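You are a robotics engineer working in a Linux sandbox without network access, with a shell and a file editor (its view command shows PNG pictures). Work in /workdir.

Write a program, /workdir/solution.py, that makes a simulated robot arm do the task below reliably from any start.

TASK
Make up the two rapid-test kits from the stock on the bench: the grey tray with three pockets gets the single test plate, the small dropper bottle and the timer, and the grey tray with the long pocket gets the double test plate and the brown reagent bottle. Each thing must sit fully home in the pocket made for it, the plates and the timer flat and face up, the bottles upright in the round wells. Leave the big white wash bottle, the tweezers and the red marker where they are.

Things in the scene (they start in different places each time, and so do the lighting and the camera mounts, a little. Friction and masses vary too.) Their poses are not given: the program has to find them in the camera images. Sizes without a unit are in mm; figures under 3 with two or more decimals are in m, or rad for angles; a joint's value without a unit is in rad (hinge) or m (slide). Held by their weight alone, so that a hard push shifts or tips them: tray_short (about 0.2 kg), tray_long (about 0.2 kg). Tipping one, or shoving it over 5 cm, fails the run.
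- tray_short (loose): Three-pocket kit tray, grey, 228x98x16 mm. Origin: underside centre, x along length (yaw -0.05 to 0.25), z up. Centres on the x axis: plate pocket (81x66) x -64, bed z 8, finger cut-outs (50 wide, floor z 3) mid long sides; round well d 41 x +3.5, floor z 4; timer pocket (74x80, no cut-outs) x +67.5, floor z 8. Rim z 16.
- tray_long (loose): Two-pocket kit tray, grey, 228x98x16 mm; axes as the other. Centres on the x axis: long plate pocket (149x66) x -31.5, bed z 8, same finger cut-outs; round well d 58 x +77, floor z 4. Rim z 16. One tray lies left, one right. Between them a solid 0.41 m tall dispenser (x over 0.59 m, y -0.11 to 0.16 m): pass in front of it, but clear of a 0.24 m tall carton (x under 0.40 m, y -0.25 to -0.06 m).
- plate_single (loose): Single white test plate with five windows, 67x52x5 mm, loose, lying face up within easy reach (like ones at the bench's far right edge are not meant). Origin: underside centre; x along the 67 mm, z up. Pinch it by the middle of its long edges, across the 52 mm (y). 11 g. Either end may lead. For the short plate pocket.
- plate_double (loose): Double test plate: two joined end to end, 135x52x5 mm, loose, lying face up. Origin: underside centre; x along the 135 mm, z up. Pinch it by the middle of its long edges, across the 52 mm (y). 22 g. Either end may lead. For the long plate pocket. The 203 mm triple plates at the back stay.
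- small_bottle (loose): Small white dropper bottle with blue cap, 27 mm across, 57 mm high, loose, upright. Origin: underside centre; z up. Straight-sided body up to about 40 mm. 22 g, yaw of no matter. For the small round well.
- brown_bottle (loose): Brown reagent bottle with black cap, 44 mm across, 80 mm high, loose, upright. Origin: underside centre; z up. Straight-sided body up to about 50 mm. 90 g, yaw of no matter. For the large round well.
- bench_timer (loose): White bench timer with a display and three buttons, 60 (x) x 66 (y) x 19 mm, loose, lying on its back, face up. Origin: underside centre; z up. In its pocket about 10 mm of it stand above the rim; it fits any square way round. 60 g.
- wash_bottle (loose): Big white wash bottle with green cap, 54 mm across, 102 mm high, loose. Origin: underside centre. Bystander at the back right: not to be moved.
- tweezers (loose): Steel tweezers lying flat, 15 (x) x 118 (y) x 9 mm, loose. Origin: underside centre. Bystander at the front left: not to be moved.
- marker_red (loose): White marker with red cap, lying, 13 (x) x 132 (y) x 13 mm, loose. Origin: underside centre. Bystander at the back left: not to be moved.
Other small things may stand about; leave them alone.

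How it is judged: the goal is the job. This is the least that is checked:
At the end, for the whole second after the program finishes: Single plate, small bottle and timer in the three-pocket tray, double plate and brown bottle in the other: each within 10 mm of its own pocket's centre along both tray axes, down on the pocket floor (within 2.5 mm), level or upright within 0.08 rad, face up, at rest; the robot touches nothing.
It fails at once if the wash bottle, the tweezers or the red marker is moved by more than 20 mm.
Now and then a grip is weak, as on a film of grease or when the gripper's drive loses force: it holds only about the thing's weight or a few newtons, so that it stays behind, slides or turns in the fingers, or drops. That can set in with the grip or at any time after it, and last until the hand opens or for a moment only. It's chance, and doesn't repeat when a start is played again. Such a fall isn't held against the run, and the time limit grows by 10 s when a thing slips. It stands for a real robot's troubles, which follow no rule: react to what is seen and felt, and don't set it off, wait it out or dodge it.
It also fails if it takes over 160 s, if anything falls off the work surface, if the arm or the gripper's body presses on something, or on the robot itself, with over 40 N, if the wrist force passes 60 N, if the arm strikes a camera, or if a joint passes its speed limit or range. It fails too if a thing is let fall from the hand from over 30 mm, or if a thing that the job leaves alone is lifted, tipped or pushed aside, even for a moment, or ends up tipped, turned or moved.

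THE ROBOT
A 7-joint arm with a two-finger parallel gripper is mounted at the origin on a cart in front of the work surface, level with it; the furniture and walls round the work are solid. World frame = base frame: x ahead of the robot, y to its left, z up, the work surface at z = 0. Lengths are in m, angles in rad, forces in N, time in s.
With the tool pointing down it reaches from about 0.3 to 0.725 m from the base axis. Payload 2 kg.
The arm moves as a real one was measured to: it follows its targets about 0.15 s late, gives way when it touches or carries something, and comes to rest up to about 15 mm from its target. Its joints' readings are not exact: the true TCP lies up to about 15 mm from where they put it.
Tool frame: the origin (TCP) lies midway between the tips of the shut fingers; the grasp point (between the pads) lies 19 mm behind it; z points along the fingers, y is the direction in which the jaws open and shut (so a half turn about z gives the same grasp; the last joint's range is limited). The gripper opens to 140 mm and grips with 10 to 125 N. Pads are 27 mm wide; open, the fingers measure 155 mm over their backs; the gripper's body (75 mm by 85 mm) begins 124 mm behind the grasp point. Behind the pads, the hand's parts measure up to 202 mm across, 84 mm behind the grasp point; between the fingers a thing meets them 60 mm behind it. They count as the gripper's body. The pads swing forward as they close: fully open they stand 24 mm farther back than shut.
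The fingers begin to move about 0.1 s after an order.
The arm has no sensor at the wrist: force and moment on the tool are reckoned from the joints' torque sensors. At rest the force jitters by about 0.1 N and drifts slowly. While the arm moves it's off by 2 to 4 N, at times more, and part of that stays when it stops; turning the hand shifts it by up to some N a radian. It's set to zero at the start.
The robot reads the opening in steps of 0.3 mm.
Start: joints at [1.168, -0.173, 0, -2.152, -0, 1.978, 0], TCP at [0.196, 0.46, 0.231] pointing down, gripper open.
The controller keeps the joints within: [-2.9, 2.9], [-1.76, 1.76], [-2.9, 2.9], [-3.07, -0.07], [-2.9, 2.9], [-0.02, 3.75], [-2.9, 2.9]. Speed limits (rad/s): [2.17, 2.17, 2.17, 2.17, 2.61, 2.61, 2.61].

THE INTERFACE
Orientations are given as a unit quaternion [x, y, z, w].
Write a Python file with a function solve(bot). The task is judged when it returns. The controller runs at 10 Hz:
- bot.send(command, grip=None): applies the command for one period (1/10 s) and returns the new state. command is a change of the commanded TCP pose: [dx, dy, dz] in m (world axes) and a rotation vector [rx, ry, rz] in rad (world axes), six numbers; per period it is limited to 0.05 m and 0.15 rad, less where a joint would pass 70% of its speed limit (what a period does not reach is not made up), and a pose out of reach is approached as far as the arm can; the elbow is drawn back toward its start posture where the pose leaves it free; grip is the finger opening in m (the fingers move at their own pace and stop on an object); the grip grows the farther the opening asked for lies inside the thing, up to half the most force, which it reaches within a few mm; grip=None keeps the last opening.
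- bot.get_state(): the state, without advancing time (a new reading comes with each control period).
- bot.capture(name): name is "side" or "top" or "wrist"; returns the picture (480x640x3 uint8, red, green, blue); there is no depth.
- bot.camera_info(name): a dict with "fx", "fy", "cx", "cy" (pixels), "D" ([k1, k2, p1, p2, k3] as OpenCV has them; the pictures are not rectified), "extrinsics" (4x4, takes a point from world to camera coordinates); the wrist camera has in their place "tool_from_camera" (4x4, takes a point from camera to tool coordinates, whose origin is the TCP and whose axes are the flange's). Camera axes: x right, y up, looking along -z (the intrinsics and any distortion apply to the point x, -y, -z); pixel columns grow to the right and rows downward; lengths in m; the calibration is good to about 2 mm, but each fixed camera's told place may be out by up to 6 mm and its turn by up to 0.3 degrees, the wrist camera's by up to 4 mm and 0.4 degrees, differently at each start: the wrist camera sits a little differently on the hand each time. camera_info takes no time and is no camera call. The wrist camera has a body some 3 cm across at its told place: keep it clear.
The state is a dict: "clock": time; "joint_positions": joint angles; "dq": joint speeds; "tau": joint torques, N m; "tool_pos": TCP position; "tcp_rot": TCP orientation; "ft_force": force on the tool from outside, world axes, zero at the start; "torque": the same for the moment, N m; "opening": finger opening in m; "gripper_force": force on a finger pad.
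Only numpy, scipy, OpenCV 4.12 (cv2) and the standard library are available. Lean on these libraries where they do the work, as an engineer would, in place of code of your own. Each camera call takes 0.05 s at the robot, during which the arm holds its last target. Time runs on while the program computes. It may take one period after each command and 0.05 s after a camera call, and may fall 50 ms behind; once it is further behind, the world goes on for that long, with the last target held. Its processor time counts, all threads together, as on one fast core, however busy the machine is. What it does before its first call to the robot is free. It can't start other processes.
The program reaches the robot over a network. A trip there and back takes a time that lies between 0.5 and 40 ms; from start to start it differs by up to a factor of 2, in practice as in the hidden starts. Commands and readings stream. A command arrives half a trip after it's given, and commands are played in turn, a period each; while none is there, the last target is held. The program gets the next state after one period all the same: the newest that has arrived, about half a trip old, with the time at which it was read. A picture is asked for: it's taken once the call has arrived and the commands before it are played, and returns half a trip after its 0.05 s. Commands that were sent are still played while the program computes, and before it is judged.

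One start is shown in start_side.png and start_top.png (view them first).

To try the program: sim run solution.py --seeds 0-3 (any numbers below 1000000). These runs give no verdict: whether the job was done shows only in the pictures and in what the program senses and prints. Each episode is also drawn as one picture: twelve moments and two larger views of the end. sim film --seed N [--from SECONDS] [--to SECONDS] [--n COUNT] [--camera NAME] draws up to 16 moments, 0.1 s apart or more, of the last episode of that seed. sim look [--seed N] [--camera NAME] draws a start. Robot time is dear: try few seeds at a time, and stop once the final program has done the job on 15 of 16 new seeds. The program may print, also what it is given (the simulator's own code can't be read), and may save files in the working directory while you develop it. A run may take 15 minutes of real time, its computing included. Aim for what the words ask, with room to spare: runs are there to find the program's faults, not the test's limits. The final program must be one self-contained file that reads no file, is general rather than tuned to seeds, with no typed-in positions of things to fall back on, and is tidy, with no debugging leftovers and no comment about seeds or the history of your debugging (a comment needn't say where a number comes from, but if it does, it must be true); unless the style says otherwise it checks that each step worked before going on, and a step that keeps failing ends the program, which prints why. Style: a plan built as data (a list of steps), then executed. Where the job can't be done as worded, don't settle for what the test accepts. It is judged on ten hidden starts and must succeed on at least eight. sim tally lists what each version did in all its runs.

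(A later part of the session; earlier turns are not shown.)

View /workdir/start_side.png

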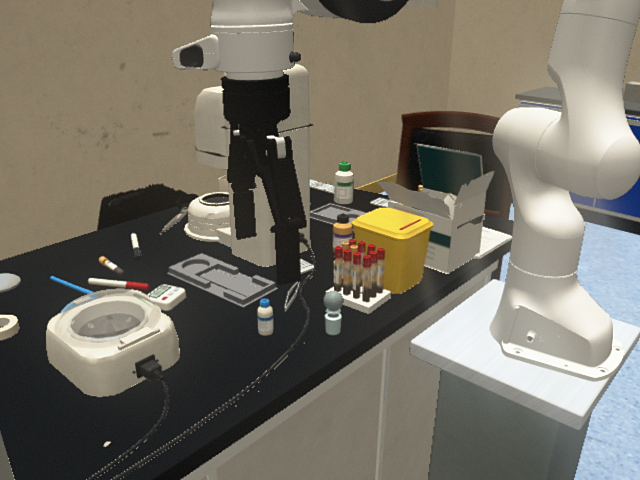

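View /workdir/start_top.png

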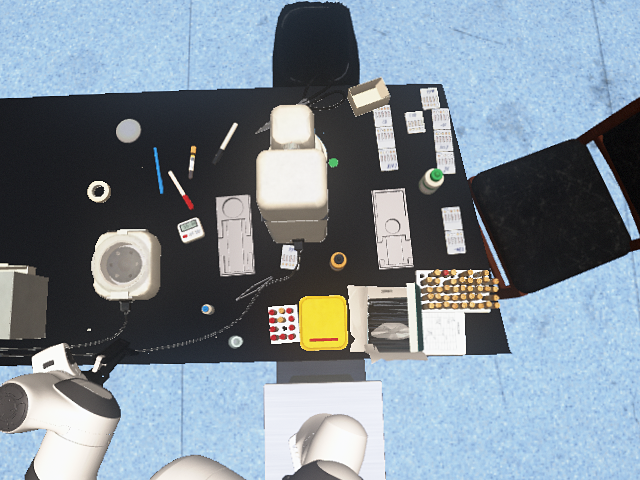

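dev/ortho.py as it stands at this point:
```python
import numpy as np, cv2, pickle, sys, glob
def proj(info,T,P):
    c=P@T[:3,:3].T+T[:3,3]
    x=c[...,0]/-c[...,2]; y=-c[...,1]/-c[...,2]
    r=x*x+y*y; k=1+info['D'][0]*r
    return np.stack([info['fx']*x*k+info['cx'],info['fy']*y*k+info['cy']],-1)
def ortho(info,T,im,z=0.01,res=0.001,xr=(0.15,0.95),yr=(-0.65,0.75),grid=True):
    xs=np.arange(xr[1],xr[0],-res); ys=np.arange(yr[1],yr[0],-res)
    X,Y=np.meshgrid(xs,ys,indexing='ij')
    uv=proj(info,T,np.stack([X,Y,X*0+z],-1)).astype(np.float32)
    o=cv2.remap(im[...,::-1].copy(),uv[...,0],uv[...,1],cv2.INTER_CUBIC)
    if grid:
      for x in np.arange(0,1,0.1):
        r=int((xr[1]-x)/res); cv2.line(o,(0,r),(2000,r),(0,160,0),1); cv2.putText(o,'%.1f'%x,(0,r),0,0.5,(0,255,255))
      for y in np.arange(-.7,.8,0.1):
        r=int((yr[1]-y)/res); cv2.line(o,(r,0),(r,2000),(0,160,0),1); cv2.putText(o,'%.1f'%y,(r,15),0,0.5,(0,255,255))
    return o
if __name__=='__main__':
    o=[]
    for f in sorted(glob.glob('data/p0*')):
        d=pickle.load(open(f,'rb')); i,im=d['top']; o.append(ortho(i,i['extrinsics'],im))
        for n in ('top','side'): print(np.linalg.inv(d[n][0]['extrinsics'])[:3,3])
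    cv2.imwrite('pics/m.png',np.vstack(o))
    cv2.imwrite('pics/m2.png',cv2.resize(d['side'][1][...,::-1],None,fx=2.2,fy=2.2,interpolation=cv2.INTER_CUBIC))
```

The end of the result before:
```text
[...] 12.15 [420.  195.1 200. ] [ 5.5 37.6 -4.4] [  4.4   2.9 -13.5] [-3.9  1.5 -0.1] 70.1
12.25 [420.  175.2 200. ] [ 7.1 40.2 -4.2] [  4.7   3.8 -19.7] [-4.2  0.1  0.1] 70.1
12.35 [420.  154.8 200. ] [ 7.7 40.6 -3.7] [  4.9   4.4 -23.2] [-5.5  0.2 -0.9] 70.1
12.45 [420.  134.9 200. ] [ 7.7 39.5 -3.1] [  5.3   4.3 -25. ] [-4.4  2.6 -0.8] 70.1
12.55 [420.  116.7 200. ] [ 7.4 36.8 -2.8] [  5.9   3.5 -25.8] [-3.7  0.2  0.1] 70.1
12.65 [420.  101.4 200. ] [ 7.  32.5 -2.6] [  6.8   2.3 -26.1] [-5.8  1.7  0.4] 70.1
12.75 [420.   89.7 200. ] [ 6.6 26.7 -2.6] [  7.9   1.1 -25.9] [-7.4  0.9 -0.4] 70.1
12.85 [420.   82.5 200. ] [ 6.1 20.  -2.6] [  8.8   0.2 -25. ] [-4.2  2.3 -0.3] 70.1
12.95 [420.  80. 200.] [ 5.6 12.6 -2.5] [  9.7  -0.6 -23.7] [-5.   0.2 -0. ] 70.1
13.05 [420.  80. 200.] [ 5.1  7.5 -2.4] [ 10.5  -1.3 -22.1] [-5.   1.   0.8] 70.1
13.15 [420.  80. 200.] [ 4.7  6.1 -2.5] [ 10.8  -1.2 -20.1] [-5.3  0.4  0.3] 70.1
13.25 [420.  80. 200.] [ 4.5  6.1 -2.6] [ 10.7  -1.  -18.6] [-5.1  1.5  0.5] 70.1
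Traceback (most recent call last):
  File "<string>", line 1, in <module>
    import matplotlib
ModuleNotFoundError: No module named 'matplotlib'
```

```bash
cd /workdir; cat > dev/v1.py <<'E'
import sys; sys.path.insert(0,'dev')
from ortho import *
from scipy.spatial.transform import Rotation as R
o=[]
for s in range(16):
    d=pickle.load(open(f'data/s{s}.pkl','rb')); i,im=d['top']; o.append(ortho(i,i['extrinsics'],im,res=0.0015,xr=(0.28,0.74),yr=(-0.45,0.47)))
cv2.imwrite('pics/m.png',np.vstack([np.hstack(o[i:i+3]) for i in range(0,15,3)]))
log,sh=pickle.load(open('data/p1.pkl','rb'))
w=[s for s in sh if s[0]=='wrist']
def T(s):
    M=np.eye(4); M[:3,:3]=R.from_quat(s[3]['tcp_rot']).as_matrix(); M[:3,3]=s[3]['tool_pos']; return M@s[1]['tool_from_camera']
def ray(s,uv):
    i=s[1]; K=np.array([[i['fx'],0,i['cx']],[0,i['fy'],i['cy']],[0,0,1]])
    x,y=cv2.undistortPoints(np.array([[uv]],float),K,i['D']).ravel()
    M=T(s) if s[0]=='wrist' else np.linalg.inv(i['extrinsics'])
    d=M[:3,:3]@[x,-y,-1]; return M[:3,3],d/np.linalg.norm(d)
def tri(*a):
    A=np.zeros((3,3));b=np.zeros(3)
    for s,uv in a:
        o,d=ray(s,uv); P=np.eye(3)-np.outer(d,d); A+=P;b+=P@o
    return np.linalg.solve(A,b).round(3)
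def pl(s,uv,z=0):
    o,d=ray(s,uv); return (o+d*(z-o[2])/d[2]).round(3)
print('flap corner',tri((w[7],(239,211)),(w[8],(1170-640,187)),(w[6],(1327-1280,250))))
print('flap2',tri((w[7],(165,203)),(w[8],(1070-640,184))))
print('lid',tri((w[7],(25,168)),(w[8],(984-640,178))))
print('plug',tri((w[5],(733-640,330)),(w[6],(1585-1280,330)),(w[7],(382,295)),(w[8],(1228-640,283))))
print('disp base',pl(w[7],(380,307)),pl(w[7],(308,320)),pl(w[6],(1670-1280,380)),pl(w[4],(176,290)))
print('yellow',tri((w[7],(325,176)),(w[6],(1475-1280,198))))
E
python3 dev/v1.py
```

View /workdir/pics/m.png

```text
flap corner [ 0.408 -0.075  0.182]
flap2 [ 0.407 -0.138  0.149]
lid [ 0.385 -0.205  0.209]
plug [0.518 0.047 0.047]
disp base [0.557 0.049 0.   ] [ 0.571 -0.034  0.   ] [0.586 0.128 0.   ] [0.59  0.126 0.   ]
yellow [ 0.392 -0.013  0.123]
```

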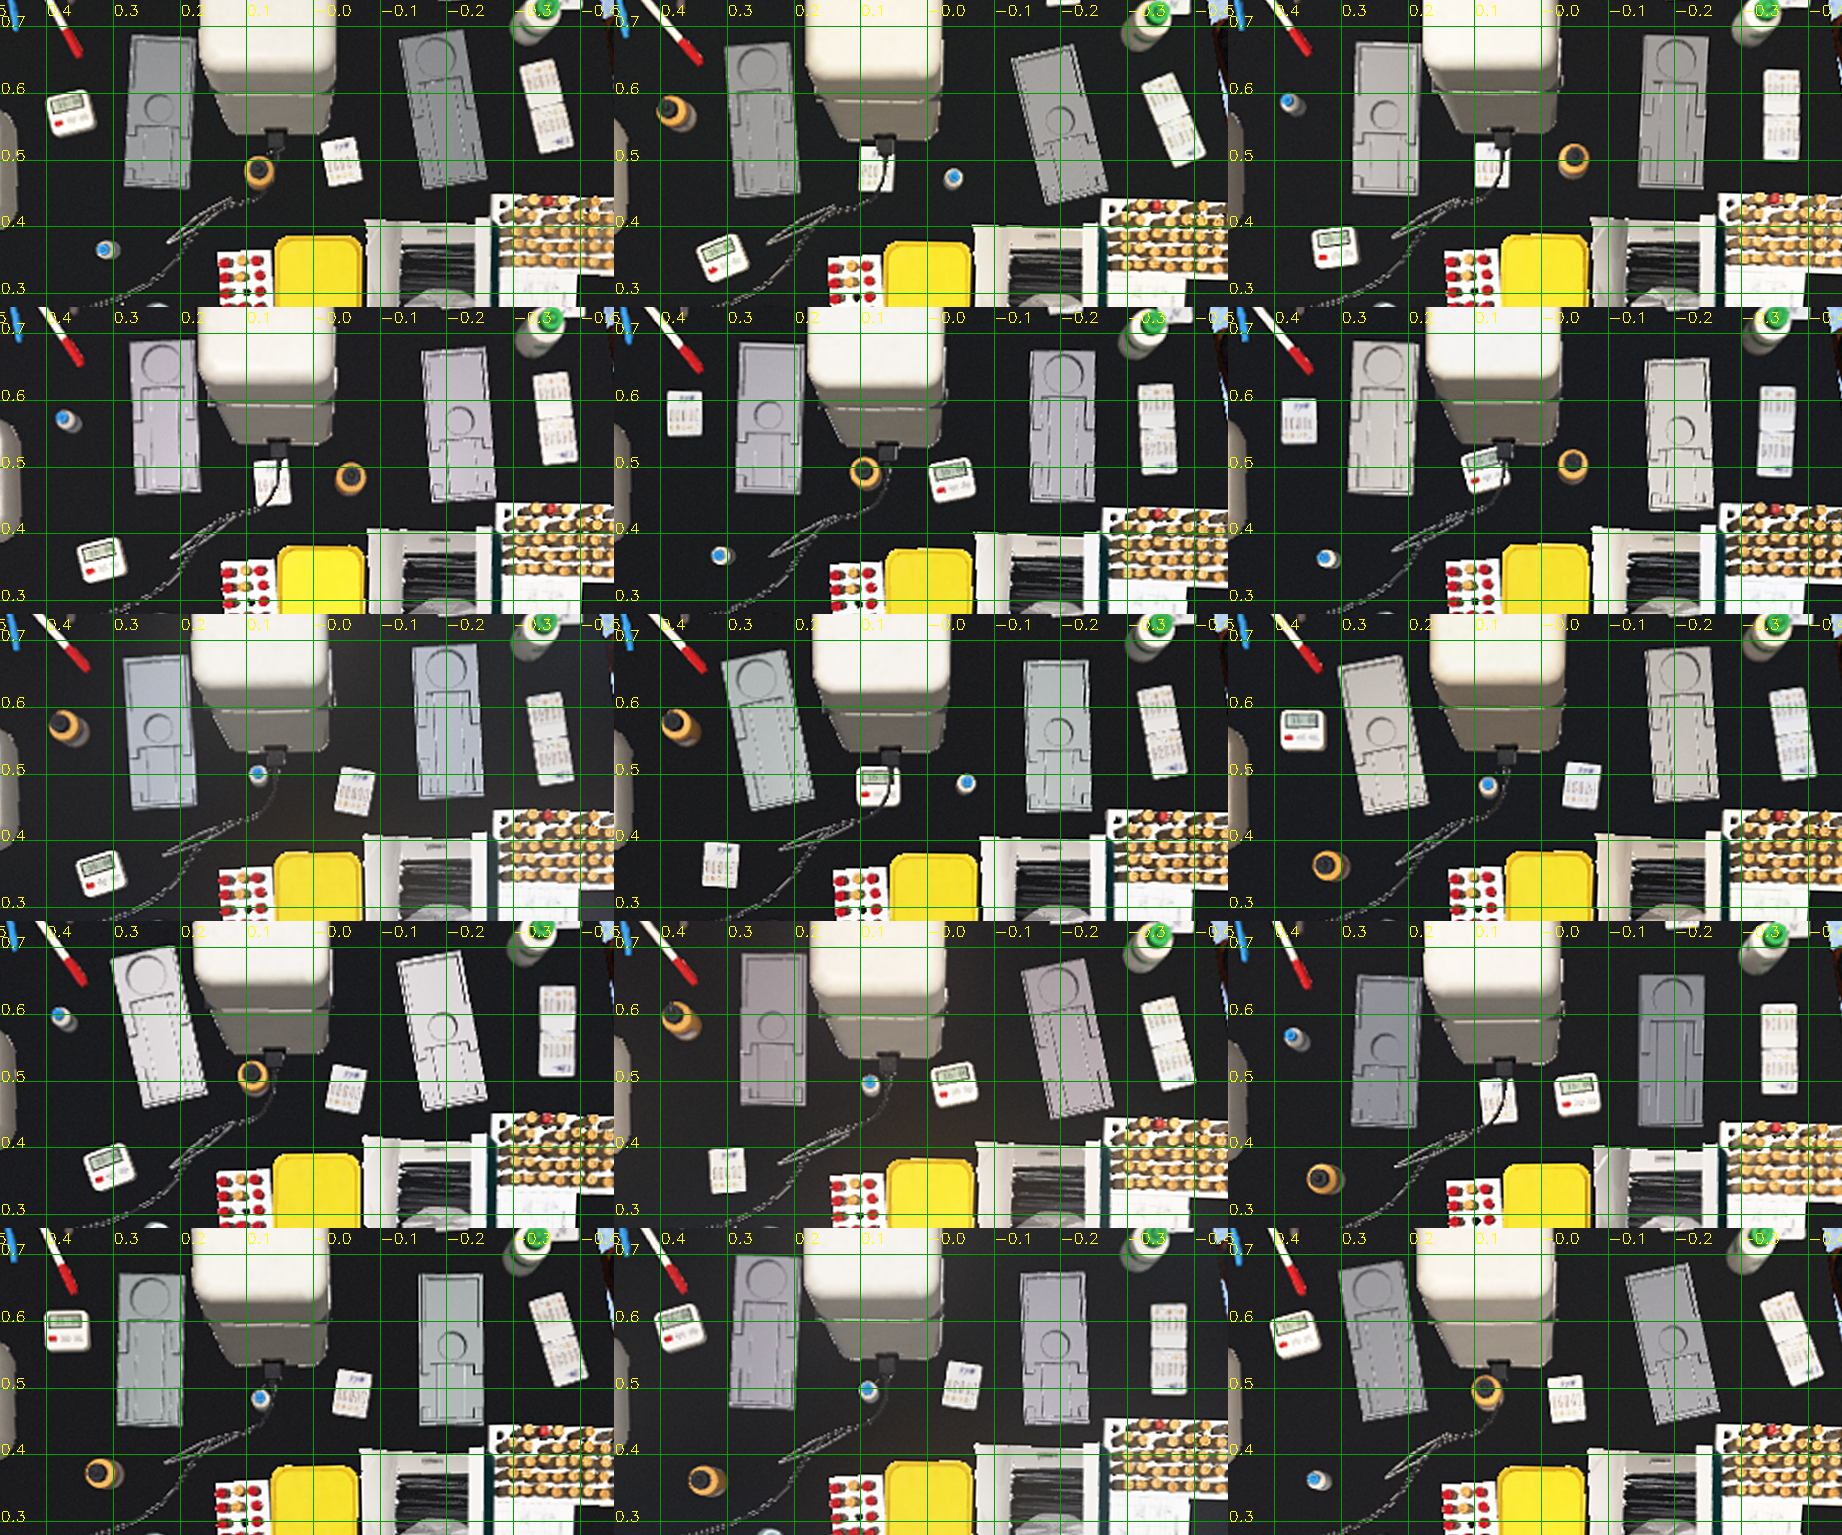

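```bash
cd /workdir; cat > dev/p2.py <<'E'
import numpy as np, pickle, time
from scipy.spatial.transform import Rotation as R
def solve(bot):
    np.set_printoptions(precision=1,suppress=True)
    s=bot.get_state(); log=[]; shots=[]
    c={'p':s['tool_pos'].copy(),'R':R.from_quat(s['tcp_rot'])}
    def step(p,r,g=None):
        s=bot.send(np.r_[p-c['p'],(r*c['R'].inv()).as_rotvec()],g); c['p']=p; c['R']=r
        log.append((p.copy(),r.as_quat(),s)); return s
    def go(p,yaw,v=0.3,hold=4,g=None):
        p=np.array(p); r=R.from_euler('z',yaw)*R.from_euler('x',np.pi)
        p0,r0=c['p'],c['R']; w=(r*r0.inv()).as_rotvec()
        n=int(max(np.linalg.norm(p-p0)/v,np.linalg.norm(w)/0.8)*15)+3
        for i in range(1,n+1):
            a=(1-np.cos(np.pi*i/n))/2
            step(p0+a*(p-p0),R.from_rotvec(a*w)*r0,g)
        for i in range(hold): s=step(p,r,g)
    def shot(*names):
        for n in names: 
            im=bot.capture(n); shots.append((n,bot.camera_info(n),im,bot.get_state()))
    def feel(d,dist,v=0.03,th=8):
        d=np.array(d,float); f0=bot.get_state()['ft_force']; rows=[]
        for i in range(int(dist/v*10)):
            s=step(c['p']+d*v*.1,c['R']); rows.append((c['p']*1000,s['tool_pos']*1000,s['ft_force']-f0))
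            if -(s['ft_force']-f0)@d>th: break
        print('feel',d)
        for r in rows[-9:]: print(*r)
    go([.35,.35,.2],0,g=0.072,hold=0)
    go([.38,.31,.03],0,g=0.072); shot('wrist')
    feel([0,0,-1],0.06,0.02,15); shot('wrist','side')
    go([.38,.31,.33],0,g=0,hold=0)
    go([.48,.06,.33],0); feel([1,0,0],0.12); shot('wrist','side')
    go([.47,.06,.33],0,hold=0);go([.50,-.17,.33],0,hold=0);go([.62,-.16,.33],0); feel([0,1,0],0.17); shot('wrist','top')
    go([.62,-.16,.33],0,hold=0)
    pickle.dump((log,shots),open('data/p2.pkl','wb'))
E
sim run dev/p2.py --seeds 4
cat > dev/v2.py <<'E'
import sys; sys.path.insert(0,'dev')
from ortho import *
D=[pickle.load(open(f'data/s{s}.pkl','rb')) for s in range(16)]
o=[]
for z in (0,0.12,0.2,0.39):
    o.append(np.median([ortho(d['top'][0],d['top'][0]['extrinsics'],d['top'][1],z=z,xr=(0.2,0.9),yr=(-0.5,0.3)) for d in D],0).astype(np.uint8))
cv2.imwrite('pics/m.png',np.vstack([np.hstack(o[:2]),np.hstack(o[2:])]))
E
python3 dev/v2.py
```

View /workdir/pics/m.png

```text
seed 4: ran (24.07 s)
  peaks (forces smoothed over 0.04 s; joint_speed as a share of its limit): {'wrist_N': 23.45, 'joint_speed': 0.35}
  printed:
    feel [ 0.  0. -1.]
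    [380. 310.  -0.] [376.1 305.3   6.8] [ 1.5 -0.3  1.1]
    [380. 310.  -2.] [376.2 305.3   4.8] [ 0.9 -0.5 -0.9]
    [380. 310.  -4.] [376.2 305.3   2.8] [ 0.4 -1.1 -1. ]
    [380. 310.  -6.] [376.3 305.4   1.9] [-2.1 -3.5  7.8]
    [380. 310.  -8.] [376.3 305.3   1.9] [-1.3 -3.2  7.5]
    [380. 310. -10.] [376.3 305.3   1.9] [-1.6 -3.   8.3]
    [380. 310. -12.] [376.2 305.3   1.8] [-1.7 -3.4 10.4]
    [380. 310. -14.] [376.2 305.3   1.7] [-2.1 -4.2 12.5]
    [380. 310. -16.] [376.2 305.3   1.6] [-2.5 -4.9 15.8]
    feel [1. 0. 0.]
    [576.  60. 330.] [572.4  57.3 327.9] [ 1.6  1.6 -0.6]
    [579.  60. 330.] [575.5  57.3 327.9] [ 2.7  1.5 -1.2]
    [582.  60. 330.] [578.5  57.2 327.9] [ 2.9  0.3 -1.6]
    [585.  60. 330.] [579.5  57.3 327.7] [ 0.7  1.  -0.8]
    [588.  60. 330.] [579.2  57.2 327.8] [-1.7  0.1  0.9]
    [591.  60. 330.] [578.8  57.1 327.9] [-3.3  0.1  0.1]
    [594.  60. 330.] [578.5  57.1 328. ] [-4.4  1.6  0. ]
    [597.  60. 330.] [578.1  57.  328.1] [-6.9  0.8  0.5]
    [600.  60. 330.] [577.7  56.9 328.2] [-7.7  0.7  1. ]
    feel [0. 1. 0.]
    [620. -76. 330.] [627.6 -77.4 327.9] [-1.4  2.1 -0.2]
    [620. -73. 330.] [627.5 -74.2 327.9] [-3.   1.8  0.9]
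    [620. -70. 330.] [627.3 -72.6 328. ] [-1.7 -0.8  1.2]
    [620. -67. 330.] [627.1 -72.7 328.2] [-0.8 -2.1  0.7]
    [620. -64. 330.] [627.  -72.8 328.3] [-0.8 -3.5  0. ]
    [620. -61. 330.] [627.  -73.  328.6] [ 0.7 -4.3  0.6]
    [620. -58. 330.] [626.9 -73.3 328.8] [-0.6 -4.7  1.6]
    [620. -55. 330.] [626.8 -73.5 329.1] [ 0.6 -6.   2.6]
    [620. -52. 330.] [626.7 -73.7 329.3] [ 0.8 -8.8  2.5]
seed 4 drawn, picture: /workdir/pics/film_20_4.png
1 run
```

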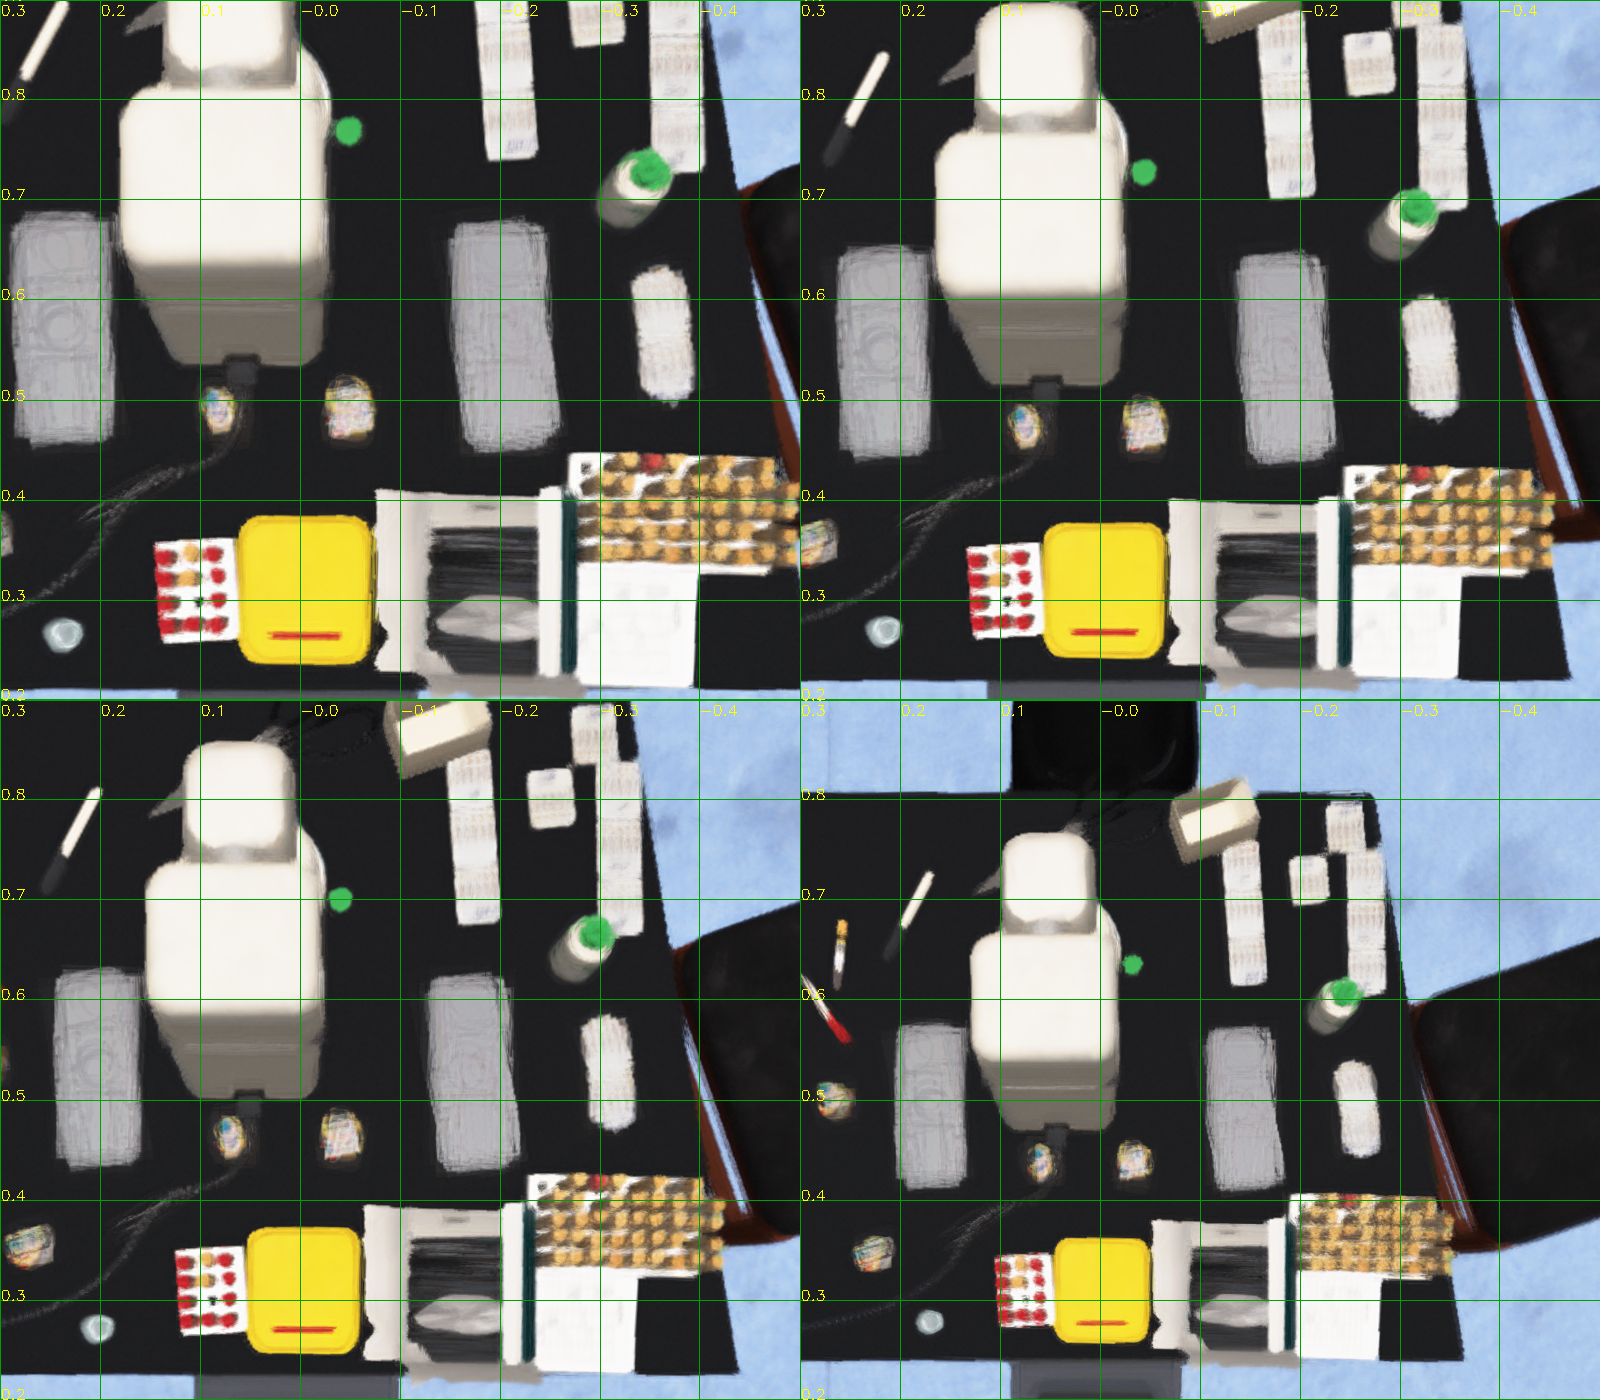

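```bash
cd /workdir; python3 -c "
import pickle,cv2,numpy as np
o=[]
for s in (0,3,6,9,11,14):
  im=pickle.load(open(f'data/s{s}.pkl','rb'))['wrist'][1][...,::-1]
  im=(255*(im/255.)**.5).astype(np.uint8)
  o.append(cv2.resize(np.hstack([im[260:380,130:230],im[260:380,510:610]]),None,fx=3,fy=3,interpolation=cv2.INTER_CUBIC))
log,sh=pickle.load(open('data/p1.pkl','rb'))
w=[s[2][...,::-1] for s in sh if s[0]=='wrist']
c=[cv2.resize(x,(600,600),interpolation=cv2.INTER_CUBIC) for x in (w[2][190:350,270:430],w[3][220:380,265:425],w[9][90:210,520:640])]
cv2.imwrite('pics/m.png',np.vstack([np.hstack(o[:3]),np.hstack(o[3:]),np.hstack(c)]))
"
```

View /workdir/pics/m.png

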